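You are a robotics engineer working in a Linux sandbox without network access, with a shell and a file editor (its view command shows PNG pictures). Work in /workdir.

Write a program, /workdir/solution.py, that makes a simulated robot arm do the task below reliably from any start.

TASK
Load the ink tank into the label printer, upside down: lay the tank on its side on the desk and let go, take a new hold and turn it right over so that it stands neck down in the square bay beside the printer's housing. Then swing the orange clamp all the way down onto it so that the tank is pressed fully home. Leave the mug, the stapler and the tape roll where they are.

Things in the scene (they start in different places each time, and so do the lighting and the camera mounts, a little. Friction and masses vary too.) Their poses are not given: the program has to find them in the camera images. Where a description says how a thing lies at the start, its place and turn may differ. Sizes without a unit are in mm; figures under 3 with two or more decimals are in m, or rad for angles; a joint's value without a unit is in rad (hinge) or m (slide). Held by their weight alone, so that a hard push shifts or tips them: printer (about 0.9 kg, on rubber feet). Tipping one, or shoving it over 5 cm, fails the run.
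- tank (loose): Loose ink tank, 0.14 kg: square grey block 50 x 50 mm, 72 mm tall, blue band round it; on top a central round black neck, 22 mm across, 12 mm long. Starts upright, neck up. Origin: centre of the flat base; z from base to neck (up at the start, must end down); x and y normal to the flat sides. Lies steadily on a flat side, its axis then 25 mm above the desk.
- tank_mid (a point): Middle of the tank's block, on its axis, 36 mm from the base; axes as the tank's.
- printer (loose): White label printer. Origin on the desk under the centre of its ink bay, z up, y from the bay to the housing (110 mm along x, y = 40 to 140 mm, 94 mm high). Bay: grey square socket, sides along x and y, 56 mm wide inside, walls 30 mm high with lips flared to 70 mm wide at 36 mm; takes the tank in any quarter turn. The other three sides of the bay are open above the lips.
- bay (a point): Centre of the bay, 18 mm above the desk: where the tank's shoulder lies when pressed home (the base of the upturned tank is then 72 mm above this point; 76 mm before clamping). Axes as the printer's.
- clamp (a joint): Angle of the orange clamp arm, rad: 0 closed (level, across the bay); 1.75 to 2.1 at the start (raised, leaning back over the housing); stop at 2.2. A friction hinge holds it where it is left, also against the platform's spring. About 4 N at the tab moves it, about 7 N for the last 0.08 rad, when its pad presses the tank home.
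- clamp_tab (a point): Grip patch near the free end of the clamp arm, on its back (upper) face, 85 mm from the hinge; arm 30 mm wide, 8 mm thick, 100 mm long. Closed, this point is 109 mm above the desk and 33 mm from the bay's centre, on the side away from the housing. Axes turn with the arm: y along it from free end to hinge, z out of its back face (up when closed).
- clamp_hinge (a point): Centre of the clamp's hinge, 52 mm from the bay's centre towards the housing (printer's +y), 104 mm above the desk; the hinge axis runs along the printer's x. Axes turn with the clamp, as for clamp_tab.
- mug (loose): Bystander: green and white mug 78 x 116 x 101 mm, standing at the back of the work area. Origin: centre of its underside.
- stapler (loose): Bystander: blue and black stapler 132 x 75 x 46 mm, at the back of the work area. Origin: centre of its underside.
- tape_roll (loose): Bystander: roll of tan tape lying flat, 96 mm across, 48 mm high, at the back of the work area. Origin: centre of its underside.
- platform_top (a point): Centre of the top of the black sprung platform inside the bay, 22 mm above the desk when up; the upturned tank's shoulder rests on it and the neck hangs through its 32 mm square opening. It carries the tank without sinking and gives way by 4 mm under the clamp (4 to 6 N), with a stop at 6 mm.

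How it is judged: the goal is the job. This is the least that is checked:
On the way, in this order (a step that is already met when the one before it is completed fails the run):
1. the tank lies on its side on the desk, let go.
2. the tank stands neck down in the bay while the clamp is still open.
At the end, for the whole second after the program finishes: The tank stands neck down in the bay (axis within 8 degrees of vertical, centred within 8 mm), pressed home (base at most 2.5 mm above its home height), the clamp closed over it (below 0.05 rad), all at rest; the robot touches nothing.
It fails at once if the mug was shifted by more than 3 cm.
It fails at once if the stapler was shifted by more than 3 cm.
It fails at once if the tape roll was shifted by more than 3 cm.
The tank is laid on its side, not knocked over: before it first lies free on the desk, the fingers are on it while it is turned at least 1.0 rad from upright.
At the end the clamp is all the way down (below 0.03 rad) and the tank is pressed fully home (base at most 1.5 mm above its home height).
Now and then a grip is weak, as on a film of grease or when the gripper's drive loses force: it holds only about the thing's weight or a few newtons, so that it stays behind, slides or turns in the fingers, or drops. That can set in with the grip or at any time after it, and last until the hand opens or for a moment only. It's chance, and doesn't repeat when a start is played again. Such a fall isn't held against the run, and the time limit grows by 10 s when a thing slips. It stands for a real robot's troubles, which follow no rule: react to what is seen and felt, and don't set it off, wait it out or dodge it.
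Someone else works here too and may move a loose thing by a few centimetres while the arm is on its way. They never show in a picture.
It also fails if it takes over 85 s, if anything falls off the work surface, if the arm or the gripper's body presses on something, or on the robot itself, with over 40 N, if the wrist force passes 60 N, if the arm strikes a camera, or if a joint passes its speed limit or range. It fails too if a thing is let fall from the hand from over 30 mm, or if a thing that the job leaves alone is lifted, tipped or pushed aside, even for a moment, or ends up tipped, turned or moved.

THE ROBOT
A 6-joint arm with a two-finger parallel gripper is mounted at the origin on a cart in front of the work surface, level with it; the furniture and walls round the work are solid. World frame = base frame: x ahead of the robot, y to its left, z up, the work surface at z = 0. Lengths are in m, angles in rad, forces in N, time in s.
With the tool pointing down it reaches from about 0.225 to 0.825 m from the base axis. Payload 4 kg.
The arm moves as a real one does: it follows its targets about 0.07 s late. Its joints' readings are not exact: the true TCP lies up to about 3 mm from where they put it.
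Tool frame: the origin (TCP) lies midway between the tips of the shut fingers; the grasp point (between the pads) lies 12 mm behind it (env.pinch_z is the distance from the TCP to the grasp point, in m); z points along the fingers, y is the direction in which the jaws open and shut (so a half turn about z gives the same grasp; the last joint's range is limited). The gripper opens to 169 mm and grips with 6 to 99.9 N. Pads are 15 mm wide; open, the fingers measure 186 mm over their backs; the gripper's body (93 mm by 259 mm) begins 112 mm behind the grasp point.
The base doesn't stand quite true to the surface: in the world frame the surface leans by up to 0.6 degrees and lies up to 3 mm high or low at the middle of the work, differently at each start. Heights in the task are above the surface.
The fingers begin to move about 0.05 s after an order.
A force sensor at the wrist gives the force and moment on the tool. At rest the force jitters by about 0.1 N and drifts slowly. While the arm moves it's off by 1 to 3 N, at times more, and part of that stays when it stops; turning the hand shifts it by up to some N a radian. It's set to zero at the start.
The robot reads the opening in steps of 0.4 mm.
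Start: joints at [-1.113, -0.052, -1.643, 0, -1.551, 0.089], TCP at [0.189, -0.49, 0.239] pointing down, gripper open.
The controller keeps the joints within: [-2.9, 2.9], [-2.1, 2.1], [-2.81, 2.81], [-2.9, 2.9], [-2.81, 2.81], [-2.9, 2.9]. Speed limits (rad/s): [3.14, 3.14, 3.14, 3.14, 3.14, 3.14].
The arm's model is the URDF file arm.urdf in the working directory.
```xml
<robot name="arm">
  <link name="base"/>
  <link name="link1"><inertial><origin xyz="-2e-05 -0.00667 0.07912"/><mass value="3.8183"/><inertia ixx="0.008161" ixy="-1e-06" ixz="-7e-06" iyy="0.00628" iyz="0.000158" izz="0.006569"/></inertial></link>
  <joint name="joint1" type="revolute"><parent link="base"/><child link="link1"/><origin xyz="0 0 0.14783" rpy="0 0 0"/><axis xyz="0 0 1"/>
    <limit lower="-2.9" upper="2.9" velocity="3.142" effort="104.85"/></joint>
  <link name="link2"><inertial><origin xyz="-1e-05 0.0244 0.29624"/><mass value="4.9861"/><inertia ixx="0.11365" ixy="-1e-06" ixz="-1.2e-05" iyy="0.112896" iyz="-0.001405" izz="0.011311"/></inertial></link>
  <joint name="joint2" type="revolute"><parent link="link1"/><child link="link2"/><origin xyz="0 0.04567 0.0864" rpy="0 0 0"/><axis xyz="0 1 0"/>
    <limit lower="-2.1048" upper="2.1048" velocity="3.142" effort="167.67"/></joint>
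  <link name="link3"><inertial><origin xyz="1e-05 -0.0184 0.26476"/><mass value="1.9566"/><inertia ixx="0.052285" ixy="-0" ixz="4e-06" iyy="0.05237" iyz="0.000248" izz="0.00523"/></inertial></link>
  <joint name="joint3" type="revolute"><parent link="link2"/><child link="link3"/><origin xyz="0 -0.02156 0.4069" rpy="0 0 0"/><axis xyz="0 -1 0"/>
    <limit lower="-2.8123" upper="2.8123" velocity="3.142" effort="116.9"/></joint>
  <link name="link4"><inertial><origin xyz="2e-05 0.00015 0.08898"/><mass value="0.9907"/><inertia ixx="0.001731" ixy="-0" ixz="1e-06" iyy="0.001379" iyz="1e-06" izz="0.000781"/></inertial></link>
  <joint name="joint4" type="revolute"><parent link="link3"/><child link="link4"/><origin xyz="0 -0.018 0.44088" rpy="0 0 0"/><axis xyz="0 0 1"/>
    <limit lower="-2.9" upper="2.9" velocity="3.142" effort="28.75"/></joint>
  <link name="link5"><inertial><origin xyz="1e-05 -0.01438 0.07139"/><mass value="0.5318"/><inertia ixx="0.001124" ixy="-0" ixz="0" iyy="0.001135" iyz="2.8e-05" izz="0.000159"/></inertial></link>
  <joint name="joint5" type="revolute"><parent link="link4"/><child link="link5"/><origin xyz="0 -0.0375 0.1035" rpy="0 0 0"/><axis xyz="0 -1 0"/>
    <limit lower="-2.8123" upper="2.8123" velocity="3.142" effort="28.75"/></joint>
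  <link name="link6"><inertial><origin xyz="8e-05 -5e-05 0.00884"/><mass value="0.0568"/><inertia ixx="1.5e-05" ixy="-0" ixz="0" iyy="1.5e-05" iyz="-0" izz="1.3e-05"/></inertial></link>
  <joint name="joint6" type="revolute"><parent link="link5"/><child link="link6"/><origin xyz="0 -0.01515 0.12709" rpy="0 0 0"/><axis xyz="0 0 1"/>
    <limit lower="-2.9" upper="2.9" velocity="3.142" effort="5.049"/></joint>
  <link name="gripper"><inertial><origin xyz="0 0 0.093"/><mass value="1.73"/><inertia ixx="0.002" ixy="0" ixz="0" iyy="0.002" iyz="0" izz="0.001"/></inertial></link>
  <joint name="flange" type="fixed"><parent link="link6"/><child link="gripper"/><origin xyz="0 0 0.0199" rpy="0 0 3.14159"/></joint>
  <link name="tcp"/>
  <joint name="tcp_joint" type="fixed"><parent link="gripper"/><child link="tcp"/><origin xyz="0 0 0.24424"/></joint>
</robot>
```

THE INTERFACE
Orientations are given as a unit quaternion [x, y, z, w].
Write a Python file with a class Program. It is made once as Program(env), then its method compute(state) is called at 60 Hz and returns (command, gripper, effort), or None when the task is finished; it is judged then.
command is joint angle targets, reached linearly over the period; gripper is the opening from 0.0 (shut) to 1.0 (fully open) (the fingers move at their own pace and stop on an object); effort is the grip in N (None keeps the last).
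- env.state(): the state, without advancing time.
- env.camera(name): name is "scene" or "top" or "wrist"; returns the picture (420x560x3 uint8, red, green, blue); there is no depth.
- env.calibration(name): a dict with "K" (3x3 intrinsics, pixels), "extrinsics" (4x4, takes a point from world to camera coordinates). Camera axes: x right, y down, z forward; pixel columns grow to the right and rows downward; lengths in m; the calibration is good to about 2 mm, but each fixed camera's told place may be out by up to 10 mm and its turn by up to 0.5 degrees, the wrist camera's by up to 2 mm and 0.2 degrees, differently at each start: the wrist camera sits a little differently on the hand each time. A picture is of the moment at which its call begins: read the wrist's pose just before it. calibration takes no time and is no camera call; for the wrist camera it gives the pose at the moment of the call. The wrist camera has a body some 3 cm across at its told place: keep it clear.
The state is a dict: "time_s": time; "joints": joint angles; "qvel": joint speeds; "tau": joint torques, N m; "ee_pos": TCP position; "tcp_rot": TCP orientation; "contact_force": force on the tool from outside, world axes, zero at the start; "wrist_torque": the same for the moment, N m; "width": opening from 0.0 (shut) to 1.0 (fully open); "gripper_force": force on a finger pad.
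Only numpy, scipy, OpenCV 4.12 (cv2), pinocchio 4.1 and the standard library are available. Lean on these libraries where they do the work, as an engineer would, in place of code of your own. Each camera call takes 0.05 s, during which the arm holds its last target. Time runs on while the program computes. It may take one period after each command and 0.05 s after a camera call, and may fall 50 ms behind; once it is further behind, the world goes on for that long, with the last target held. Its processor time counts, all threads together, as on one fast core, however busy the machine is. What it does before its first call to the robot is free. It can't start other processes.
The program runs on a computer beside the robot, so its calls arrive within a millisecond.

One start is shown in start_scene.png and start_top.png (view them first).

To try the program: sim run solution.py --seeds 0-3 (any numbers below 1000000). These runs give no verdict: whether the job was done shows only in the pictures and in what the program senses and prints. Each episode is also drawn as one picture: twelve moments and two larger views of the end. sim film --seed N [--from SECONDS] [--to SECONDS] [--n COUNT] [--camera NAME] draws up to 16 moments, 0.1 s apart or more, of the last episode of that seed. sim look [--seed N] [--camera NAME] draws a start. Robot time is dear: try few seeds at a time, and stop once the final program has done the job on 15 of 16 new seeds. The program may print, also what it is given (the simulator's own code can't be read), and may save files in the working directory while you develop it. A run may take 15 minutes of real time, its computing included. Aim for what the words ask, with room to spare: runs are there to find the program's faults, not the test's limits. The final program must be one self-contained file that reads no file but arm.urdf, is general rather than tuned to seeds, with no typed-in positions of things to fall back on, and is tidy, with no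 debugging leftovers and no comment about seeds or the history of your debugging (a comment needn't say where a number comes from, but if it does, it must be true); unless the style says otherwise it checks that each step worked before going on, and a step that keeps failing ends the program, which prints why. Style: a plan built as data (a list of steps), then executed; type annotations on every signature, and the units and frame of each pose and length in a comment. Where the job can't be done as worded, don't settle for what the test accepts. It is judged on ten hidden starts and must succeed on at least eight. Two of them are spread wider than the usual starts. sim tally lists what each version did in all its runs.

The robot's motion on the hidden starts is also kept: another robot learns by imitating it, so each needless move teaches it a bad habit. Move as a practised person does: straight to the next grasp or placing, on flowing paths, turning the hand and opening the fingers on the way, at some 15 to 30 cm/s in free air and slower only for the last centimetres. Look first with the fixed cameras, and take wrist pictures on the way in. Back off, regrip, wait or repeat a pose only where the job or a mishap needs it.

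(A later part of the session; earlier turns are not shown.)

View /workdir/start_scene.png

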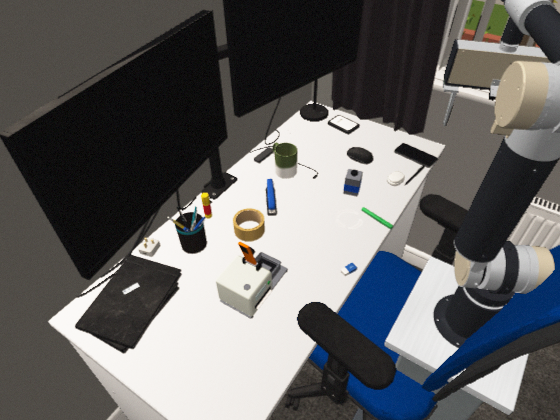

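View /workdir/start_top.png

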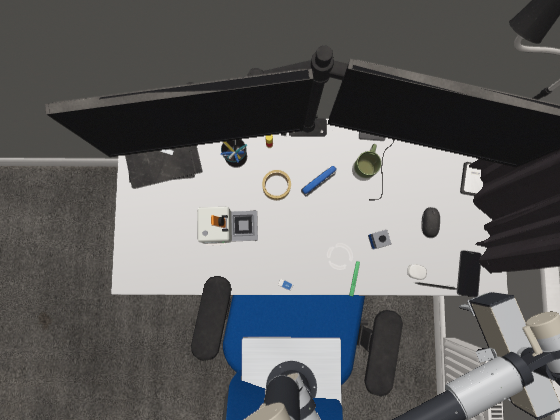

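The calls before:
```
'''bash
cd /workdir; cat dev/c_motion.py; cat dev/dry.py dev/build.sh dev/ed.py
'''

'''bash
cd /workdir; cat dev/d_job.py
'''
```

```text
# ------------------------------------------------------------------------------------ motion

FREE_SPEED = 0.27   # m/s
NEAR_SPEED = 0.12   # m/s, over the last centimetres
TOUCH_SPEED = 0.02  # m/s, when feeling for a contact
BODY_SPEED = 0.35   # m/s, of the gripper's heavy body
TURN_RATE = 1.1     # rad/s, of the hand
JOINT_RATE = 2.0    # rad/s
FULL_OPENING = 0.169  # m
BODY = shift(-0.16 * Z)  # m, hand frame


class Waypoint(NamedTuple):
    """A pose that the hand passes."""

    pose: Pose    # m, world
    speed: float  # m/s on the way there


def duration(start: Pose, route: Sequence[Waypoint]) -> float:
    """Time (s) that a route takes from a start (world)."""
    poses = [start] + [point.pose for point in route]
    return sum(max(distance(before, pose) / speed, angle(before, pose) / TURN_RATE,
                   distance(before @ BODY, pose @ BODY) / BODY_SPEED)
               for before, (pose, speed) in zip(poses, route))


def curve(start: Pose, leave: Array, arrive: Array, end: Pose,
          turning: tuple[float, float] = (0.0, 1.0)) -> list[Waypoint]:
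    """A Bezier route between hand poses (world), with handles leave and arrive (m, world axes).

    The hand turns evenly between the two shares of the way given by turning, and its heading never
    passes the direction towards the robot, where the last joint's range ends.
    """
    shares = np.linspace(0, 1, 13)[1:]
    controls = np.array([start[:3, 3], start[:3, 3] + leave, end[:3, 3] + arrive, end[:3, 3]])
    flip = turn(np.pi * X)[:3, :3]
    first, last = (pin.rpy.matrixToRpy(pose[:3, :3] @ flip) for pose in (start, end))
    route = []
    for position, share in zip(BPoly(controls[:, None], [0, 1])(shares), np.interp(shares, turning, (0, 1))):
        pose = shift(position)
        pose[:3, :3] = pin.rpy.rpyToMatrix(first + share * (last - first)) @ flip
        route.append(Waypoint(pose, FREE_SPEED))
    return route


class Arm:
    """Turns a route, which may be changed at any time, into smooth joint targets.

    A guide pose runs along the route, and the hand follows a moving average of the guide.
    """

    WINDOW = np.hanning(28)[1:-1] / np.hanning(28).sum()

    def __init__(self, env: Any) -> None:
        self.model = pin.buildModelFromUrdf("arm.urdf")
        self.data = self.model.createData()
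        self.tcp = self.model.getFrameId("tcp")
        self.tip = float(env.pinch_z)  # m, hand z of the fingertips
        self.state = env.state()
        self.joints = np.array(self.state["joints"])  # rad, the last target
        self.route: deque[Waypoint] = deque()
        self.guide = self.hand  # m, world
        self.trail = deque([self.guide] * len(self.WINDOW), len(self.WINDOW))
        self.lagging = False
        self.forces = deque([self.force] * 24, 24)  # N, world axes, the latest last
        self.opening = FULL_OPENING  # m, ordered

    @property
    def hand(self) -> Pose:
        """Measured pose of the hand (m, world)."""
        return self.forward(np.asarray(self.state["joints"]))

    @property
    def end(self) -> Pose:
        """Pose (m, world) at which the route ends."""
        return self.route[-1].pose if self.route else self.guide

    @property
    def width(self) -> float:
        """Measured opening (m)."""
        return self.state["width"] * FULL_OPENING

    @property
    def force(self) -> Array:
        """Measured force on the tool (N, world axes)."""
        return np.array(self.state["contact_force"])

    def steady_force(self, periods: int) -> Array:
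        """Median force (N, world axes) over the last periods, which ignores jolts."""
        return np.median([*self.forces, self.force][-periods:], axis=0)

    @property
    def moving(self) -> bool:
        """Whether the targets have yet to come to rest."""
        return bool(self.route) or self.lagging or np.abs(self.trail[0] - self.guide).max() > 1e-5

    def forward(self, joints: Array) -> Pose:
        """Pose of the hand (m, world) at these joint angles (rad)."""
        pin.framesForwardKinematics(self.model, self.data, joints)
        return self.data.oMf[self.tcp].homogeneous @ shift(-self.tip * Z)

    def inverse(self, hand: Pose, joints: Array) -> Array:
        """Joint angles (rad) for a hand pose (m, world), near the given ones."""
        goal = hand @ shift(self.tip * Z)
        for _ in range(30):
            jacobian = pin.computeFrameJacobian(self.model, self.data, joints, self.tcp,
                                                pin.LOCAL_WORLD_ALIGNED)
            pin.framesForwardKinematics(self.model, self.data, joints)
            now = self.data.oMf[self.tcp]
            error = np.append(goal[:3, 3] - now.translation, pin.log3(goal[:3, :3] @ now.rotation.T))
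            if np.abs(error).max() < 1e-5:
                break
            step = jacobian.T @ np.linalg.solve(jacobian @ jacobian.T + 1e-4 * np.eye(6), error)
            joints = joints + step / max(np.abs(step).max() / 0.25, 1)
        return joints

    def strain(self, poses: Sequence[Pose]) -> float:
        """Cost (s) for coming near a joint limit or a singularity along hand poses (world)."""
        joints, cost = self.joints, 0.0
        for pose in poses:
            joints = self.inverse(pose, joints)
            spare = (self.model.upperPositionLimit - np.abs(joints)).min()  # rad
            bend = -joints[[2, 4]].max()                                    # rad
            if spare < 0.1 or bend < 0.2 or distance(self.forward(joints), pose) > 0.001:
                return np.inf
            cost = max(cost, 10 * (0.25 - spare), 6 * (0.6 - bend))
        return cost

    def remaining(self) -> float:
        """How far the hand is from the end of its route (m), a radian counting as 0.1 m."""
        return distance(self.hand, self.end) + 0.1 * angle(self.hand, self.end)

    def retarget(self, end: Pose) -> None:
        """Move the rest of the route along so that it ends at another pose (world)."""
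        route = self.route or [Waypoint(self.guide, NEAR_SPEED)]
        change = end @ np.linalg.inv(route[-1].pose)
        self.route = deque(Waypoint(change @ pose, speed) for pose, speed in route)

    def halt(self, pose: Pose | None = None) -> None:
        """Drop the route and stop at once, at a pose (world) or else at the last target."""
        self.route.clear()
        self.guide = self.forward(self.joints) if pose is None else pose
        self.trail.extend([self.guide] * len(self.WINDOW))

    def advance(self) -> Array:
        """Joint targets (rad) for the next period."""
        self.forces.append(self.force)
        if not self.lagging:
            time = PERIOD
            while self.route and time > 0:
                needed = duration(self.guide, [self.route[0]])
                if needed > time:
                    self.guide = between(self.guide, self.route[0].pose, time / needed)
                else:
                    self.guide = self.route.popleft().pose
                time -= needed
            self.trail.append(self.guide)
        target = np.tensordot(self.WINDOW, np.array(self.trail), 1)
        left, _, right = np.linalg.svd(target[:3, :3])
        target[:3, :3] = left @ right
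        step = self.inverse(target, self.joints) - self.joints
        excess = np.abs(step).max() / (JOINT_RATE * PERIOD)
        self.lagging = excess > 1
        self.joints = self.joints + step / max(excess, 1)
        return self.joints


# ---------------------------------------------------------------------------------- planning

MARGIN = 0.035               # m, clearance below which a path is penalised
MAX_TILT = np.radians(64)    # rad, of the hand from the vertical
GRASP_TILTS = np.radians([-60, -52, -45, -38, -30, -15, 0, 15, 30, 38, 45, 52, 60])  # rad
STAND_OFF = 0.085            # m, length of the straight way in to a grasp
REACH_OPENING = 0.095        # m, on the way to the tank
RELEASE_OPENING = 0.078      # m, on letting go


class Option(NamedTuple):
    """One way of doing a move."""

    cost: float                            # s, not counting what stands in the way
    route: Callable[[], list[Waypoint]]    # builds the route
    later: Sequence[Pose] = ()             # hand poses (world) that this choice commits to


def crowding(gap: Array) -> Array:
    """Cost (s) of passing something at a gap (m)."""
    return np.where(gap > 0.002, 8 * np.clip(1 - gap / MARGIN, 0, 1) ** 2, np.inf)


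def tilting(first: float, second: float) -> float:
    """Cost (s) of going from one tilt to another (rad), least when they are shared evenly."""
    return 4 * (first ** 2 + second ** 2)


def hand_probes(opening: float) -> Array:
    """Points (m, hand frame) on the outside of the hand, with the pads opening (m) apart."""
    return union(hand_shape(opening), HAND_ENVELOPE).edges(0.04)[0]


def grasps(tank: Pose, along: float) -> list[tuple[Pose, float]]:
    """Hand poses (world), each with its tilt (rad), that grip a tank (world) at tank z = along (m)."""
    spot = apply(tank, along * Z)
    sides = [sign * tank[:3, k] for k in (0, 1) for sign in (1, -1) if abs(tank[2, k]) < 0.72]
    level = [(hand_pose(spot, azimuth(side) + QUARTER, tilt), side, tilt)
             for side, tilt in product(sides, GRASP_TILTS)]
    return [(placed(turn(np.cross(hand[:3, 1], side)) @ hand, spot), tilt) for hand, side, tilt in level]


def way_out(hand: Pose) -> Array:
    """Unit direction (world) in which a hand (world) leaves a grasp: backwards, and a little steeper."""
    direction = 0.4 * Z - hand[:3, 2]
    return direction / np.linalg.norm(direction)


def tilt_for(hold: Pose, pitch: float) -> float:
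    """Tilt (rad) of the hand at which a held tank (hand frame) has its neck pitch (rad) from down."""
    return float((pitch - np.arctan2(hold[0, 2], hold[2, 2]) + np.pi) % (2 * np.pi) - np.pi)


def suits_bay(hold: Pose) -> bool:
    """Whether a held tank (hand frame) can go in with the bay in view and the fingers above the lips."""
    return -MAX_TILT < tilt_for(hold, 0) < 0.1 and np.linalg.inv(hold)[2, 3] < 0.003


def holding(hold: Pose, middle: Vector, heading: float, pitch: float) -> Pose:
    """Hand pose (world) that puts a held tank (hand frame) at middle (m, world), pitched (rad)."""
    return hand_pose(middle, heading, tilt_for(hold, pitch)) @ shift(-hold[:3, 3])


def heading_of(hand: Pose) -> float:
    """Heading (rad) of a hand pose (world)."""
    return azimuth(np.cross(Z, hand[:3, 1]))


class Clutter:
    """Distance field of whatever else stands on the desk, carved from the two fixed views."""

    CELL = 0.008                                 # m
    LOW = np.append(WORK_AREA[0], 0.004)         # m, world
    HIGH = np.append(WORK_AREA[1], 0.160)        # m, world
    FLAT, MEDIUM, TALL = 0.014, 0.054, 0.105     # m, above: pens; the stapler and tape; the mug

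    def __init__(self, views: Sequence[View], errors: Sequence[Array], known: Shape) -> None:
        """Of the top and the scene view, each sees things displaced by its error (m, world).

        What is known (world) is left out.
        """
        axes = (np.arange(low, high, self.CELL) for low, high in zip(self.LOW, self.HIGH))
        grid = np.stack(np.meshgrid(*axes, indexing="ij"), -1)
        above, aside = (view.colours(grid.reshape(len(grid), -1, 3) + error).reshape(grid.shape)
                        for view, error in zip(views, errors))
        covered = above.min(-1) < 0.8
        grown = known._replace(halves=known.halves + 0.008)
        covered[covered] = np.isinf(grown.cast(views[0].eye, grid[covered])[0])
        broad, thick, slim = (ndimage.binary_opening(covered, np.ones((n, n, 1))) for n in (6, 3, 2))
        broad = ndimage.maximum_filter(broad, (11, 11, 1))  # the mug, as far as its handle reaches
        colour = np.ptp(above ** 2, axis=-1)
        bulky = thick | (colour > np.where(slim, 0.05, 0.15))  # not a cable
        height = np.where(aside.min(-1) < 0.85, np.select([broad & bulky, bulky], [self.TALL, self.MEDIUM]), 0)
        filled = covered & (grid[..., 2] < np.maximum(height, self.FLAT))
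        self.field = ndimage.distance_transform_edt(~filled, self.CELL)

    def gap(self, points: Array) -> Array:
        """Distance (m) of points (m, world) from the clutter."""
        return ndimage.map_coordinates(self.field, ((points - self.LOW) / self.CELL).T, order=1, cval=1.0)


import glob,sys
exec(open('dev/logged.py').read())
d=pickle.load(open(glob.glob('data/p0*')[0],'rb'))
def align(n,img):
    g=lambda a:cv2.GaussianBlur(cv2.cvtColor(a,cv2.COLOR_RGB2GRAY),(0,0),1)
    sift=cv2.SIFT_create();k0,f0=sift.detectAndCompute(g(d[n][0]),None);k1,f1=sift.detectAndCompute(g(img),None)
    m=[a for a in cv2.BFMatcher(crossCheck=True).match(f0,f1) if np.hypot(*np.subtract(k0[a.queryIdx].pt,k1[a.trainIdx].pt))<25]
    K=np.array(d[n][1]['K']);E=np.array(d[n][1]['extrinsics'])
    def rays(p): r=np.c_[p,np.ones(len(p))]@np.linalg.inv(K).T;return r/np.linalg.norm(r,axis=1,keepdims=True)
    a=rays([k0[x.queryIdx].pt for x in m]);b=rays([k1[x.trainIdx].pt for x in m]);C=np.linalg.inv(E);w=a@C[:3,:3].T;P=C[:3,3]-w*(C[2,3]/w[:,2:]);ok=(P[:,0]>.27)&(P[:,0]<.9)&(abs(P[:,1])<.62)
    def res(x): q=apply(turn(x[:3])@shift(x[3:])@E,P[ok]);return np.r_[(q/np.linalg.norm(q,axis=1,keepdims=True)-b[ok]).ravel()*430,x[3:]*30]
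    x=least_squares(res,least_squares(res,np.zeros(6),loss='soft_l1').x,loss='cauchy').x
    return dict(K=K,extrinsics=turn(x[:3])@shift(x[3:])@E)
class E:
    pinch_z=.0115
    def __init__(s,k): s.i={n:cv2.imread(f'looks/{k}_{n}.png')[...,::-1].copy() for n in('top','scene')};s.c={n:align(n,s.i[n]) for n in s.i}
    def state(s): return d['st']
    def camera(s,n): return s.i[n]
    def calibration(s,n): return s.c[n]
I=[]
for k in sys.argv[1:] or [3,4,6,*range(100,140)]:
    e=E(k);j=Program(e).job;out=''
    def go(r):
        global out
        j.start(r);n=0;m=0;t=LOG['text'][-1].split('[')[1].replace('gaps clutter','c').replace('furn','f').replace('prn','p').replace('head ','h').replace('tilt ','t').replace('lean ','l').replace('0.0','').replace('. ',' ')
        while j.arm.moving: q=j.arm.joints;m=max(m,abs(j.arm.advance()-q).max()*60);n+=1
        out+=f' | {" ".join(t.split())} {n/60:.1f}s'
    try:
        list(j.survey());out=' '.join(l.split('ms ')[1].replace('printer ','P').replace('tank ','T')[:5] for l in LOG['text'][:-1])+f' {j.clamp:.2f}'
        H=((j.clutter.field==0)*np.arange(1,21)*18).max(2)[::-1,::-1].astype('uint8');v=View(e.i['top'],e.c['top'],TANK)
        g=np.stack(np.meshgrid(np.linspace(.8,.3,126),np.linspace(.55,-.5,238),[.03],indexing='ij'),-1)[:,:,0]
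        I.append(np.vstack([np.clip(v.colours(g-j.scene_error)[...,::-1]*230,0,255).astype('uint8'),cv2.cvtColor(cv2.resize(H,(238,126),interpolation=0),cv2.COLOR_GRAY2BGR)]));cv2.putText(I[-1],str(k),(2,120),0,.5,(0,0,255))
        if len(sys.argv)==2:
          for o in j.first_grasps():
            r=o.route();ps=[w.pose for w in r];P=np.vstack([apply(p,union(hand_shape(.095),HAND_ENVELOPE).edges(.04)[0]) for p in ps]);_print('   ',round(np.degrees(heading_of(ps[-1]))),round(np.degrees(np.arcsin(ps[-1][2,0]))),np.array([o.cost,j.clutter.gap(P).min(),FURNITURE.gap(P).min(),j.arm.strain(ps)]))
        go(j.choose(j.first_grasps(),j.solids()));j.hold=relative(j.arm.guide,j.tank)
        go(j.choose(j.lay_options(),j.solids(),.085));j.arm.guide=shift(-.009*Z)@j.arm.guide;j.tank=j.arm.guide@j.hold;j.hold=None
        go(j.choose(j.second_grasps(),j.solids(),.078));j.hold=relative(j.arm.guide,j.tank)
        next(j.load_tank());r=list(j.arm.route);j.arm.route.clear();go(r);j.hold=None
        j.arm.route.append(Waypoint(shift(-.03*j.arm.guide[:3,2])@j.arm.guide,1))
        while j.arm.moving: j.arm.advance()
        next(j.close_clamp());r=list(j.arm.route);j.arm.route.clear();go(r)
    except StepFailed as f: out+=f" FAILED {f} "+(fmt(j.printer)+fmt(j.tank) if hasattr(j,"printer") else "")
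    _print(k,out)
I+=[0*I[0]]*(-len(I)%8);cv2.imwrite('pics/m.png',np.vstack([np.hstack(I[i:i+8]) for i in range(0,len(I),8)]))
cd /workdir; cat dev/a_geom.py dev/b_vis.py dev/c_motion.py dev/d_job.py > solution.py; cat solution.py dev/e_log.py > dev/logged.py
def ed(f,*pairs):
    f='/workdir/dev/'+f;s=open(f).read()
    for a,b in pairs:
        if isinstance(a,tuple): i=s.index(a[0]);s=s[:i]+b+s[s.index(a[1],i):]
        else: assert a in s,a;s=s.replace(a,b)
    open(f,'w').write(s)
```

```text
# ----------------------------------------------------------------------------------- the job

GRIP_FORCE = 40.0   # N
TOUCH_FORCE = 3.0   # N, tells that the held tank has been set down
BUMP_FORCE = 12.0   # N, ends a move through free air
PRESS_FORCE = 14.0  # N, on the closed clamp
SET_DOWN_GAP = 0.008  # m, above the desk, from where the tank is lowered by feel
FINGER_HALF = 0.0075  # m, half the width of a fingertip
BAY_AIM = 0.0022 * Y  # m, printer axes: touching the walls showed that the camera puts the bay this short
SEAT = np.array([0, 0, PLATFORM_TOP + TANK_HALF])    # m, printer frame: middle of the seated tank
HOVER = np.array([0, 0, LIP_TOP + NECK_END + 0.010])  # m, printer frame: the same, clear of the lips


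class Job:
    """What is known about the scene, and the actions that the plan's steps are made of."""

    def __init__(self, env: Any) -> None:
        self.env = env
        self.arm = Arm(env)
        self.tank: Pose              # m, world, where it last was
        self.printer: Pose           # m, world
        self.clamp: float            # rad, 0 when closed
        self.scene_error: Array      # m, world: how far the scene camera sees things displaced
        self.desk = 0.0              # m, world z of the desk where the tank was found
        self.clutter: Clutter | None = None
        self.hold: Pose | None = None  # m, hand frame: the tank while it is gripped
        self.slipped = False         # the tank is between the fingers, but cannot be carried like that
        self.weak = False            # the grip has felt weak since the hold was last seen
        self.looked = 0.0            # s, time of the last picture
        self.lost = False            # the tank is not where it was thought to be
        self.pressed = False         # the clamp has been felt to stop at its closed height
        self.laid = False            # the tank has lain free on its side

    # What the plan asks about.

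    def unsurveyed(self) -> bool:
        return self.clutter is None

    def tank_slipped(self) -> bool:
        return self.tank_held() and self.slipped

    def tank_let_go(self) -> bool:
        return not self.tank_held()

    def tank_lost(self) -> bool:
        return self.lost

    def tank_free(self) -> bool:
        return not (self.unsurveyed() or self.lost or self.tank_held())

    def tank_held(self) -> bool:
        return self.hold is not None

    def tank_unmoved(self) -> bool:
        return distance(self.arm.hand @ self.hold, self.tank) < 0.008

    def tank_lying(self) -> bool:
        return self.tank_free() and abs(self.tank[2, 2]) < 0.15 and self.tank[2, 3] < TANK_WIDTH / 2 + 0.008

    def tank_turnable(self) -> bool:
        return self.tank_free() and self.laid and bool(self.choose(self.second_grasps(), self.solids(), RELEASE_OPENING))

    def held_for_bay(self) -> bool:
        return self.tank_held() and self.laid and suits_bay(self.hold)

    def tank_seated(self) -> bool:
        if not self.tank_free():
            return False
        tank = relative(self.printer, self.tank)
        return tank[2, 2] < -0.98 and np.abs(tank[:3, 3] - SEAT).max() < 0.007

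    def clamp_closed(self) -> bool:
        return self.pressed and self.clamp < 0.25  # rad; the picture only backs up the touch

    # Looking.

    def printer_shape(self) -> list[Shape]:
        """The printer and its clamp (world)."""
        return [PRINTER.at(self.printer), CLAMP.at(clamp_pose(self.printer, self.clamp))]

    def look(self, camera: str) -> View:
        """Take a picture."""
        self.arm.state = self.env.state()
        self.looked = self.arm.state["time_s"]
        hand = hand_shape(self.arm.width).at(self.arm.hand)
        calibration = self.env.calibration(camera)
        return View(self.env.camera(camera), calibration, hand)

    def lose_tank(self, reason: str) -> StepFailed:
        """Note that the tank has to be looked for."""
        if self.hold is not None:
            self.tank = self.arm.hand @ self.hold
        self.hold, self.lost = None, True
        return StepFailed(reason)

    def see_tank(self, needed: bool = True) -> None:
        """Update the free tank from a wrist picture; it is lost if it is needed there and not seen."""
        match = self.look("wrist").track(TANK, self.tank, self.printer_shape(), TANK_BEVEL)
        if match.score > GOOD_MATCH:
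            self.tank = match.pose
            self.laid |= self.tank_lying()
        elif needed:
            raise self.lose_tank("the tank is not where it was")

    def see_hold(self, view: View, fresh: bool = False) -> None:
        """Update the hold from a wrist picture; unless the grip is fresh, only if it has slipped."""
        hand, others = self.arm.hand, self.printer_shape()
        fit = partial(view.fit, TANK, others=others, axes=hand, bevel=TANK_BEVEL)
        match = fit(hand @ self.hold, (0.005, 0.005, 0.005, 0, 0, 0) if fresh else (0, 0.0001, 0, 0, 0, 0))
        if match.score < SURE_MATCH or not view.shows_marks(match.pose):
            guesses = [placed(turn(swing * hand[:3, 1]) @ match.pose, match.pose[:3, 3])
                       for swing in np.linspace(-1.5, 1.5, 11)]
            slipped = best(fit(rough, (0.02, 0.002, 0.02, 0, 0.15, 0)) for rough in
                           (match.pose, view.search(TANK, guesses, 0.04, others, 0.004)[0].pose))
            if slipped.score > max(match.score + 0.05, GOOD_MATCH):
                match = slipped
        before, recognised = self.hold, match.score > GOOD_MATCH or view.shows_marks(match.pose)
        if recognised:
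            self.hold = relative(hand, match.pose)
        stayed = not fresh and distance(before, self.hold) > 0.005 and self.tank_unmoved()
        self.weak = False
        self.slipped = not recognised or stayed or np.linalg.norm(self.hold[:3, 3]) > 0.025
        if self.slipped:
            raise StepFailed("the tank stayed behind" if stayed else "the tank has slipped in the fingers")
        if not fresh and distance(before, self.hold) + TANK_HALF * angle(before, self.hold) > 0.008:
            raise StepFailed("the tank has shifted in the fingers")

    def see_printer(self, view: View, error: Vector = (0, 0, 0), least: float = 0.0) -> bool:
        """Update the printer if it is seen at least (m) away; returns whether it is seen.

        The view shows things displaced by error (m, world).
        """
        tank = self.tank if self.hold is None else self.arm.hand @ self.hold
        cover = union(TANK.at(tank), CLAMP.at(clamp_pose(self.printer, self.clamp))).at(shift(error))
        match = view.track(PRINTER, shift(error) @ self.printer, [cover._replace(halves=cover.halves + 0.002)])
        printer = relative(shift(error), match.pose)
        if match.score > GOOD_MATCH and distance(printer, self.printer) >= least:
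            self.printer = printer
        return match.score > GOOD_MATCH

    def see_clamp(self, view: View, printer: Pose) -> None:
        """Update the clamp's angle from a picture that shows the printer at this pose (world)."""
        others = [PRINTER.at(printer)]
        guesses = [clamp_pose(printer, opening) for opening in np.arange(0, 2.25, 0.15)]
        match = best(view.fit(CLAMP, guess, (0.002, 0.002, 0, 0.1, 0, 0), others, printer)
                     for guess in (guesses[0], view.search(CLAMP, guesses, 0, others, 0.005)[0].pose))
        self.clamp = -float(pin.log3(relative(printer, match.pose)[:3, :3])[0])

    # Choosing moves.

    def solids(self, bay: bool = True) -> list[Shape]:
        """The parts of the printer to keep clear of (world), with or without the bay."""
        parts = [HOUSING, box((-0.015, -CLAMP_LENGTH, -0.014), (0.015, 0, CLAMP_BACK))
                 .at(clamp_pose(np.eye(4), self.clamp))]
        if bay:
            parts += [box((-0.037, -0.037, 0), (0.037, 0.037, LIP_TOP)),
                      box((-0.050, -0.046, 0), (0.050, 0.044, 0.008))]
        return [union(*parts).at(self.printer)]

    def choose(self, options: Iterable[Option], solids: Sequence[Shape],
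               opening: float = REACH_OPENING) -> list[Waypoint]:
        """The quickest route that keeps clear of everything, with the fingers opening (m) apart.

        Solids (world) count besides the furniture and the clutter. Empty if no option is safe.
        """
        probes = hand_probes(opening)
        load = np.zeros((0, 3)) if self.hold is None else TANK.at(self.hold).edges(0.03)[0]
        lowest, chosen = np.inf, []
        for option in sorted(options, key=lambda option: option.cost)[:150]:
            if option.cost >= lowest - 0.05:
                break
            route = option.route()
            poses = [point.pose for point in route[:0:-2][::-1] or route]
            points = np.vstack([apply(pose, probes) for pose in [*poses, *option.later]])
            if points[:, 2].min() < 0.003:
                continue
            points = np.vstack([points] + [apply(pose, load) for pose in poses])
            cost = option.cost
            for obstacle in (self.clutter, *solids, FURNITURE):
                if cost < lowest:
                    cost += crowding(obstacle.gap(points).min())
            if cost < lowest:
                cost += self.arm.strain([*poses, *option.later])
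            if cost < lowest:
                lowest, chosen = cost, route
        return chosen

    def start(self, route: list[Waypoint]) -> None:
        """Set off along a chosen route."""
        if not route:
            raise StepFailed("no safe way was found")
        self.arm.route.extend(route)

    def way_to(self, grasp: Pose) -> list[Waypoint]:
        """Route to a grasp (world): a mere swing if the fingers are already round the tank."""
        here = self.arm.guide
        if distance(here, grasp) < 0.015 and here[:3, 1] @ grasp[:3, 1] > 0.98:
            return [Waypoint(grasp, NEAR_SPEED)]
        route = []
        if here[2, 3] < grasp[2, 3] + 0.055:
            here = shift(STAND_OFF * way_out(here)) @ here
            route.append(Waypoint(here, NEAR_SPEED))
        entry = shift(STAND_OFF * way_out(grasp)) @ grasp
        way = entry[:3, 3] - here[:3, 3]  # m, world axes
        askew = abs(way @ grasp[:3, 1]) + 0.05 * abs(heading_of(grasp) - heading_of(here))  # m
        arch = max(0.2 * np.linalg.norm(way), min(askew, 0.05))                             # m
        leave = way * [0.4, 0.4, 0] + max(way[2] + arch / 2, 0) * Z
        return route + curve(here, leave, arch * way_out(grasp), entry, (0, 0.85)) + [Waypoint(grasp, NEAR_SPEED)]

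    def grasp_option(self, grasp: Pose, tilt: float, end_tilt: float, swivel: float,
                     later: Sequence[Pose] = ()) -> Option:
        """Reaching for a grasp (world), after which the hand goes from tilt to end_tilt and swivels (rad)."""
        cost = duration(self.arm.guide, [Waypoint(grasp, FREE_SPEED)]) + tilting(tilt, end_tilt)
        if distance(self.arm.guide, grasp) < 0.2:  # too near to turn on the way
            swivel += 2 * abs(heading_of(grasp) - heading_of(self.arm.guide))
        return Option(cost + 0.7 * swivel, partial(self.way_to, grasp), later)

    def over_bay(self, hold: Pose, middle: Array) -> Pose:
        """Hand pose (world) that has a held tank (hand frame) neck down at middle (m, printer frame).

        The hand leans away from the housing.
        """
        return holding(hold, apply(self.printer, middle + BAY_AIM), self.away(), 0)

    def away(self) -> float:
        """Azimuth (rad) from the housing to the bay."""
        return azimuth(-self.printer[:3, 1])

    def first_grasps(self) -> list[Option]:
        """Grasps from which the tank can be laid on its side, neck away from the printer."""
        options = []
        for (grasp, tilt), pitch in product(grasps(self.tank, 0), (QUARTER, -QUARTER)):
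            end_tilt = tilt_for(relative(grasp, self.tank), pitch)
            if abs(end_tilt) < MAX_TILT:
                flip = QUARTER - pitch
                swivel = abs(self.away() + flip - heading_of(grasp)) + flip
                options.append(self.grasp_option(grasp, tilt, end_tilt, swivel))
        return options

    def second_grasps(self) -> list[Option]:
        """Grasps from which the tank can be stood in the bay, the fingers clear of the lips."""
        options = []
        for grasp, tilt in grasps(self.tank, -0.004):
            hold = relative(grasp, self.tank)
            if suits_bay(hold):
                swivel = abs(self.away() - heading_of(grasp))
                later = [self.over_bay(hold, HOVER), self.over_bay(hold, SEAT + 0.01 * Z)]
                options.append(self.grasp_option(grasp, tilt, tilt_for(hold, 0), swivel, later))
        return options

    def lifted(self) -> Pose:
        """Hand pose (world) from which the held tank may be swung: out of the bay, if it is near it."""
        tank = relative(self.printer, self.arm.guide @ self.hold)
        if np.linalg.norm(tank[:2, 3]) > 0.09:
            return self.arm.guide
        rise = max(HOVER[2] - tank[2, 3], 0)                                          # m
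        back = max(0.012 - HOUSING.gap(apply(tank, TANK.edges(0.005)[0])).min(), 0)  # m
        return shift(rise * Z - back * self.printer[:3, 1]) @ self.arm.guide

    def carry(self, lift: float, arrive: Array, end: Pose, turning: tuple[float, float]) -> list[Waypoint]:
        """Route of the loaded hand, as for curve, leaving upwards by lift (m)."""
        start = self.lifted()
        return [Waypoint(start, NEAR_SPEED)] + curve(start, lift * Z, arrive, end, turning)

    def entry_cost(self, tilt: float) -> float:
        """Cost (s) of coming to the bay with this tilt (rad) of the hand."""
        points = apply(hand_pose(apply(self.printer, SEAT), self.away(), tilt), hand_probes(RELEASE_OPENING))
        return tilting(tilt, tilt + QUARTER) + sum(crowding(obstacle.gap(points).min())
                                                   for obstacle in (self.clutter, FURNITURE))

    def lay_options(self) -> list[Option]:
        """Places for the held tank: best on its side with the neck pointing away from the printer."""
        here = self.arm.guide
        xs, ys = np.meshgrid(*(np.arange(low + 0.09, high - 0.09, 0.03) for low, high in WORK_AREA.T))
        spots = np.column_stack([xs.ravel(), ys.ravel(), np.full(xs.size, 0.01)])  # m, world
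        room = np.minimum(self.clutter.gap(spots), self.solids()[0].gap(spots) - 0.08) - NECK_END
        costs = crowding(room) + sum(np.linalg.norm(spots - pose[:3, 3], axis=1) ** 2
                                     for pose in (here, here, self.printer)) / FREE_SPEED
        nearest = np.argsort(costs)[:20]
        next_tilt = QUARTER + min(GRASP_TILTS[:5], key=self.entry_cost)
        options = []
        for pitch, flip, skew in product((QUARTER, -QUARTER, np.pi, 0), (0, np.pi), (0, -0.35, 0.35)):
            if abs(tilt_for(self.hold, pitch)) > MAX_TILT:
                continue
            heading = self.away() + flip + skew
< truncated lines 286-389 >
... self.arm.end))
            elif remaining > STAND_OFF:
                self.arm.route.clear()
                self.start(self.choose(options(), self.solids(), opening))
            else:
                raise StepFailed("the tank has been moved")
        yield from self.travel_to_within(0.004)
        yield from self.fingers(0.0)
        if abs(self.arm.width - TANK_WIDTH) > 0.005:
            raise self.lose_tank("the fingers did not close on the tank's sides")
        self.hold = relative(self.arm.hand, self.tank)
        self.see_hold(self.look("wrist"), fresh=True)
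        self.tank = self.arm.hand @ self.hold

    def lift(self) -> Action:
        """Set off with the tank and see that it comes along."""
        height = self.arm.hand[2, 3]  # m, world z
        yield from self.travel(lambda: self.arm.hand[2, 3] > height + 0.008)
        self.see_hold(self.look("wrist"))

    # The steps.

    def survey(self) -> Action:
        """Find the printer, the clamp, the tank and the clutter with the two fixed cameras."""
        top, scene = self.look("top"), self.look("scene")
        printers = [top.find_printer()]
        printers.append(scene.track(PRINTER, printers[0].pose))
        seeds = scene.blobs(BLUE, 0.03)[:5] + top.blobs(GREY, 0.06)[:7]
        rough = [top.search(TANK, [placed(stance, seed) for stance in UPRIGHT[::2]], 0.04, cell=0.004)[0]
                 for seed in seeds]
        pairs = [[view.find_tank([top.at_height(pose, TANK_HALF)[:3, 3]], UPRIGHT) for view in (top, scene)]
                 for _, pose in sorted(rough, key=lambda match: -match.score)[:2]]
        tanks = max(pairs, key=agreement, default=[])
        if min(agreement(printers), agreement(tanks)) < GOOD_MATCH - 0.05:
            raise StepFailed("the fixed cameras do not show both the printer and the tank")
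        first, second = max(printers, tanks, key=agreement)
        self.scene_error = (second.pose[:3, 3] - first.pose[:3, 3]) / 2
        self.printer = shift(self.scene_error) @ printers[0].pose
        self.tank = shift(self.scene_error) @ tanks[0].pose
        self.see_clamp(top, printers[0].pose)
        self.clutter = Clutter((top, scene), (-self.scene_error, self.scene_error),
                               union(TANK.at(self.tank), FURNITURE, *self.solids()))
        yield

    def set_down(self) -> Action:
        """After a slip: lower the tank by feel onto the desk or into the bay, and let go."""
        if not self.tank_unmoved():
            below = (self.arm.hand @ self.hold)[None, :3, 3] * [1, 1, 0] + 0.01 * Z  # m, world
            over_bay = np.linalg.norm(below[0, :2] - self.printer[:2, 3]) < 0.025
            if not over_bay and min(self.clutter.gap(below), self.solids()[0].gap(below)) < NECK_END:
                here, back = self.arm.guide, (self.tank[:3, 3] - below[0]) * [1, 1, 0]
                self.start(curve(here, 0.06 * Z, 0.04 * Z, shift(back + 0.02 * Z) @ here))
                yield from self.travel()
            for _ in range(10):  # the jolt of the stop would feel like a touch
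                yield
            self.start([Waypoint(shift((0.02 - self.arm.guide[2, 3]) * Z) @ self.arm.guide, 2 * TOUCH_SPEED)])
            yield from self.feel(TOUCH_FORCE)
            self.tank = self.arm.hand @ self.hold
            self.lost = True
        yield from self.release()
        if not self.lost:
            self.see_tank()

    def find_again(self) -> Action:
        """After a mishap: open the hand, draw back to where the wrist camera sees the spot, and look."""
        yield from self.fingers(REACH_OPENING, TANK_WIDTH + 0.015)
        here, spot = self.arm.guide, self.tank[:3, 3] * [1, 1, 0]
        options = []
        for lean, rise in product((0, 0.25, 0.5), (0.17, 0.24)):  # rad towards the robot, m
            tilted = hand_pose(spot, heading_of(here), 0.3 * np.arcsin(here[2, 0]))
            goal = placed(turn(-lean * Y) @ tilted, spot) @ shift((-0.02, 0, -rise))
            options.append(Option(lean + 5 * rise + (distance(here, goal) < 0.02),
                                  partial(curve, here, 0.5 * distance(here, goal) * Z, 0 * Z, goal, (0.2, 1))))
        self.start(self.choose(options, self.solids(bay=False)))
        yield from self.travel()
        for camera in ("wrist", "scene", "top"):
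            view = self.look(camera)
            seeds = sorted(view.blobs(BLUE, 0.04), key=lambda seed: np.linalg.norm(seed - spot))[:3]
            match = view.find_tank(seeds + [spot + 0.03 * Z], RESTING)
            if camera == "wrist" and match.score < SURE_MATCH:
                self.see_printer(view)
                printer, seated = self.printer_shape(), self.printer @ shift(SEAT) @ turn(np.pi * X)
                match = best([match, view.track(TANK, seated, printer, TANK_BEVEL)])
                if match.score < SURE_MATCH:
                    match = best([match, view.find_leaning_tank(seeds[:1] + [seated[:3, 3]], printer)])
            if match.score > GOOD_MATCH:
                self.tank, self.lost = match.pose, False
                self.laid |= self.tank_lying()
                return

    def take_tank(self) -> Action:
        """Grip the tank so that it can be laid on its side."""
        yield from self.pick(self.first_grasps, REACH_OPENING)
        if abs(tank_bottom(self.tank)) < 0.008:
            self.desk = tank_bottom(self.tank)

    def lay_tank(self) -> Action:
        """Turn the tank on the way to a free spot, lower it until the desk is felt, and let go."""
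        self.start(self.choose(self.lay_options(), self.solids(), RELEASE_OPENING))
        end = self.arm.end
        goal, heading = end @ self.hold, heading_of(end)
        pitch = np.arcsin(end[2, 0]) - tilt_for(self.hold, 0)
        yield from self.lift()
        yield from self.travel_to_within(0.045)
        self.see_hold(self.look("wrist"))
        end = holding(self.hold, goal[:3, 3], heading, pitch)
        self.arm.retarget(end)
        self.arm.route.append(Waypoint(shift(-(SET_DOWN_GAP + 0.008) * Z) @ end, TOUCH_SPEED))
        yield from self.travel(lambda: self.arm.hand[2, 3] < end[2, 3] + 0.002)
        yield from self.feel(TOUCH_FORCE)
        self.tank = settled(self.arm.hand @ self.hold)
        yield from self.release()
        self.see_tank()
        scene = self.look("scene")
        match = scene.track(TANK, shift(self.scene_error) @ self.tank, bevel=TANK_BEVEL)
        if match.score > SURE_MATCH:
            self.scene_error = match.pose[:3, 3] - self.tank[:3, 3]
            self.printer[2, 3] = self.desk
        self.see_printer(scene, self.scene_error)

    def take_new_hold(self) -> Action:
        """Grip the lying tank from its base's side, so that it can be turned neck down."""
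        yield from self.pick(self.second_grasps, RELEASE_OPENING)

    def load_tank(self) -> Action:
        """Turn the tank neck down on the way to the bay, lower it onto the platform, and let go."""
        end = self.over_bay(self.hold, HOVER)
        size = min(distance(self.lifted(), end) / 0.15, 1)
        arrive = size * (0.02 * Z - 0.05 * self.printer[:3, 1])  # m, world axes
        options = [Option(8 * lift, partial(self.carry, size * lift, arrive, end, (0.08, 0.8)))
                   for lift in (0.08, 0.13, 0.18)]  # m
        self.start(self.choose(options, self.solids(bay=False), TANK_WIDTH))
        yield from self.lift()
        for camera, remaining in (("scene", 0.17), ("wrist", 0.06), ("wrist", 0.015)):  # m
            yield from self.travel_to_within(remaining)
            view = self.look(camera)
            if camera == "scene":
                sighted = self.see_printer(view, self.scene_error, 0.012)
            else:
                self.see_hold(view)
                sighted = self.see_printer(view)
            self.aim(self.over_bay(self.hold, HOVER))
            yield
        if not sighted:
            raise StepFailed("the bay is not seen under the tank")
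        yield from self.lower_into_bay()
        self.tank = self.arm.hand @ self.hold
        yield from self.release()
        yield from self.back_off(0.03 * Z - 0.04 * self.arm.guide[:3, 2])
        self.see_tank()
        if not self.tank_seated():
            raise self.lose_tank("the tank is not seen on the platform")

    def lower_into_bay(self) -> Action:
        """Lower the tank until the platform is felt.

        If it meets a lip instead, try to either side along printer y, which the camera judges worst.
        """
        side = 0.0
        for aside in (0, 0.0025, -0.0025, 0.005):  # m
            mouth = self.over_bay(self.hold, side * aside * Y + (LIP_TOP + TANK_HALF + 0.003) * Z)
            seat = self.over_bay(self.hold, side * aside * Y + SEAT)
            self.arm.route.append(Waypoint(mouth, NEAR_SPEED / 2))
            if side:
                yield from self.travel()
            self.arm.route.append(Waypoint(shift(-0.005 * Z) @ seat, 1.3 * TOUCH_SPEED))
            yield from self.travel(lambda: self.arm.hand[2, 3] < mouth[2, 3] + 0.001)
            push = yield from self.feel(TOUCH_FORCE)
            if push is None or self.arm.hand[2, 3] < seat[2, 3] + 0.005:
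                return
            side = side or (-1 if push @ self.printer[:3, 1] < -1 else 1)
            view = self.look("wrist")
            self.see_hold(view)
            self.see_printer(view)
            if distance(seat, self.over_bay(self.hold, SEAT)) > 0.008:
                break
        yield from self.back_off(0.04 * Z)
        yield from self.travel()
        raise StepFailed("the tank does not go down into the bay")

    def clamp_stroke(self, lean: float) -> list[Waypoint]:
        """Route of the shut fingers from behind the clamp until it is nearly closed.

        The hand leans along the hinge by lean (rad). While the clamp leans back, the fingers' side
        pushes its free end; after that their tips push on the tab.
        """
        fingers = turn(lean * Y) @ hand_pose(np.zeros(3), -QUARTER, 0) @ shift(-self.arm.tip * Z)
        tip = np.array([0, FINGER_HALF, FINGER_HALF * abs(np.sin(lean))])  # m, printer axes, from the contact
        route = []
        for opening in np.linspace(self.clamp + 0.22, 0.1, 16):
            reach = CLAMP_LENGTH if opening > QUARTER else CLAMP_TAB
            contact = apply(clamp_pose(np.eye(4), opening), np.array([0, -reach, CLAMP_BACK]))
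            route.append(Waypoint(self.printer @ shift(contact + tip - (reach - CLAMP_TAB) * Z) @ fingers,
                                  NEAR_SPEED))
        return route

    def close_clamp(self) -> Action:
        """Reach over the clamp, push it round and down until it is felt to stop, and lift away."""
        here, options = self.arm.guide, []
        for lean, rise in product(np.linspace(-0.54, 0.54, 7), (0.08, 0.11)):  # rad, m
            stroke = [point.pose for point in self.clamp_stroke(lean)]
            leave = max(stroke[0][2, 3] + rise - here[2, 3], 0) * Z
            options.append(Option(2 * abs(lean) + 8 * rise,
                                  partial(curve, here, leave, rise * Z, stroke[0], (0, 0.8)), stroke[:1]))
        self.start(self.choose(options, self.solids(bay=False), 0.0))
        lean = -np.arcsin(self.arm.end[:3, 2] @ self.printer[:3, 0])
        yield from self.travel(lambda: self.arm.hand[2, 3] > 0.125)
        self.arm.opening = 0.0
        yield from self.travel_to_within(0.085)
        desk = self.printer[2, 3]  # m, world z, better judged from close by
        self.see_printer(self.look("wrist"))
        self.printer[2, 3] = desk
        self.tank = placed(self.tank, apply(self.printer, SEAT))
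        stroke = self.clamp_stroke(lean)
        self.aim(stroke[0].pose)
        yield from self.travel(lambda: not self.arm.route)
        self.arm.route.extend(stroke + [Waypoint(shift(-0.017 * Z) @ stroke[-1].pose, TOUCH_SPEED)])
        stop = yield from self.feel(PRESS_FORCE)
        self.pressed = stop is not None and stop[2] > PRESS_FORCE and self.arm.hand[2, 3] < stroke[-1].pose[2, 3]
        yield from self.back_off(0.05 * Z)
        yield from self.travel()
        self.see_clamp(self.look("wrist"), self.printer)


# ---------------------------------------------------------------------------------- the plan

class Step(NamedTuple):
    """One step of the plan."""

    name: str
    ready: Callable[[Job], bool]      # the step can begin
    action: Callable[[Job], Action]
    worked: Callable[[Job], bool]     # checked before going on


PLAN = [
    Step("look over the desk", Job.unsurveyed, Job.survey, Job.tank_free),
    Step("take the tank", Job.tank_free, Job.take_tank, Job.tank_held),
    Step("lay the tank on its side", Job.tank_held, Job.lay_tank, Job.tank_lying),
    Step("take a new hold", Job.tank_turnable, Job.take_new_hold, Job.held_for_bay),
    Step("stand the tank in the bay", Job.held_for_bay, Job.load_tank, Job.tank_seated),
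    Step("close the clamp", Job.tank_seated, Job.close_clamp, Job.clamp_closed),
]
RECOVERY = [
    Step("set the slipped tank down", Job.tank_slipped, Job.set_down, Job.tank_let_go),
    Step("find the tank again", Job.tank_lost, Job.find_again, Job.tank_free),
]
MAX_FAILURES = 5  # of any one step


def execute(job: Job, plan: Sequence[Step], recovery: Sequence[Step]) -> Action:
    """Run the plan in order; after a mishap, recover and resume at the latest step that can begin."""
    failures: Counter[str] = Counter()
    pending = list(plan)
    while True:
        if not pending:
            resume = next(step for step in [*recovery, *reversed(plan)] if step.ready(job))
            pending = [resume] if resume in recovery else list(plan[plan.index(resume):])
        step = pending.pop(0)
        try:
            yield from step.action(job)
            if not step.worked(job):
                raise StepFailed(f"the check {step.worked.__name__} was not met")
        except StepFailed as failure:
            job.arm.halt()
            pending = []
            failures[step.name] += 1
            print(f"Could not {step.name}: {failure}.")
            if failures[step.name] >= MAX_FAILURES:
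                print(f"Giving up: this step has failed {MAX_FAILURES} times.")
                return
        else:
            if step is plan[-1]:
                print("The tank is loaded and the clamp is closed.")
                return


class Program:
    """The robot's program: advances the plan by one period per call."""

    def __init__(self, env: Any) -> None:
        self.job = Job(env)
        self.run = execute(self.job, PLAN, RECOVERY)

    def compute(self, state: dict[str, Any]) -> tuple[Array, float, float] | None:
        """Joint targets (rad), opening (0 to 1) and grip (N); None when finished."""
        arm = self.job.arm
        arm.state = state
        try:
            next(self.run)
        except StopIteration:
            return None
        return arm.advance(), arm.opening / FULL_OPENING, GRIP_FORCE
```

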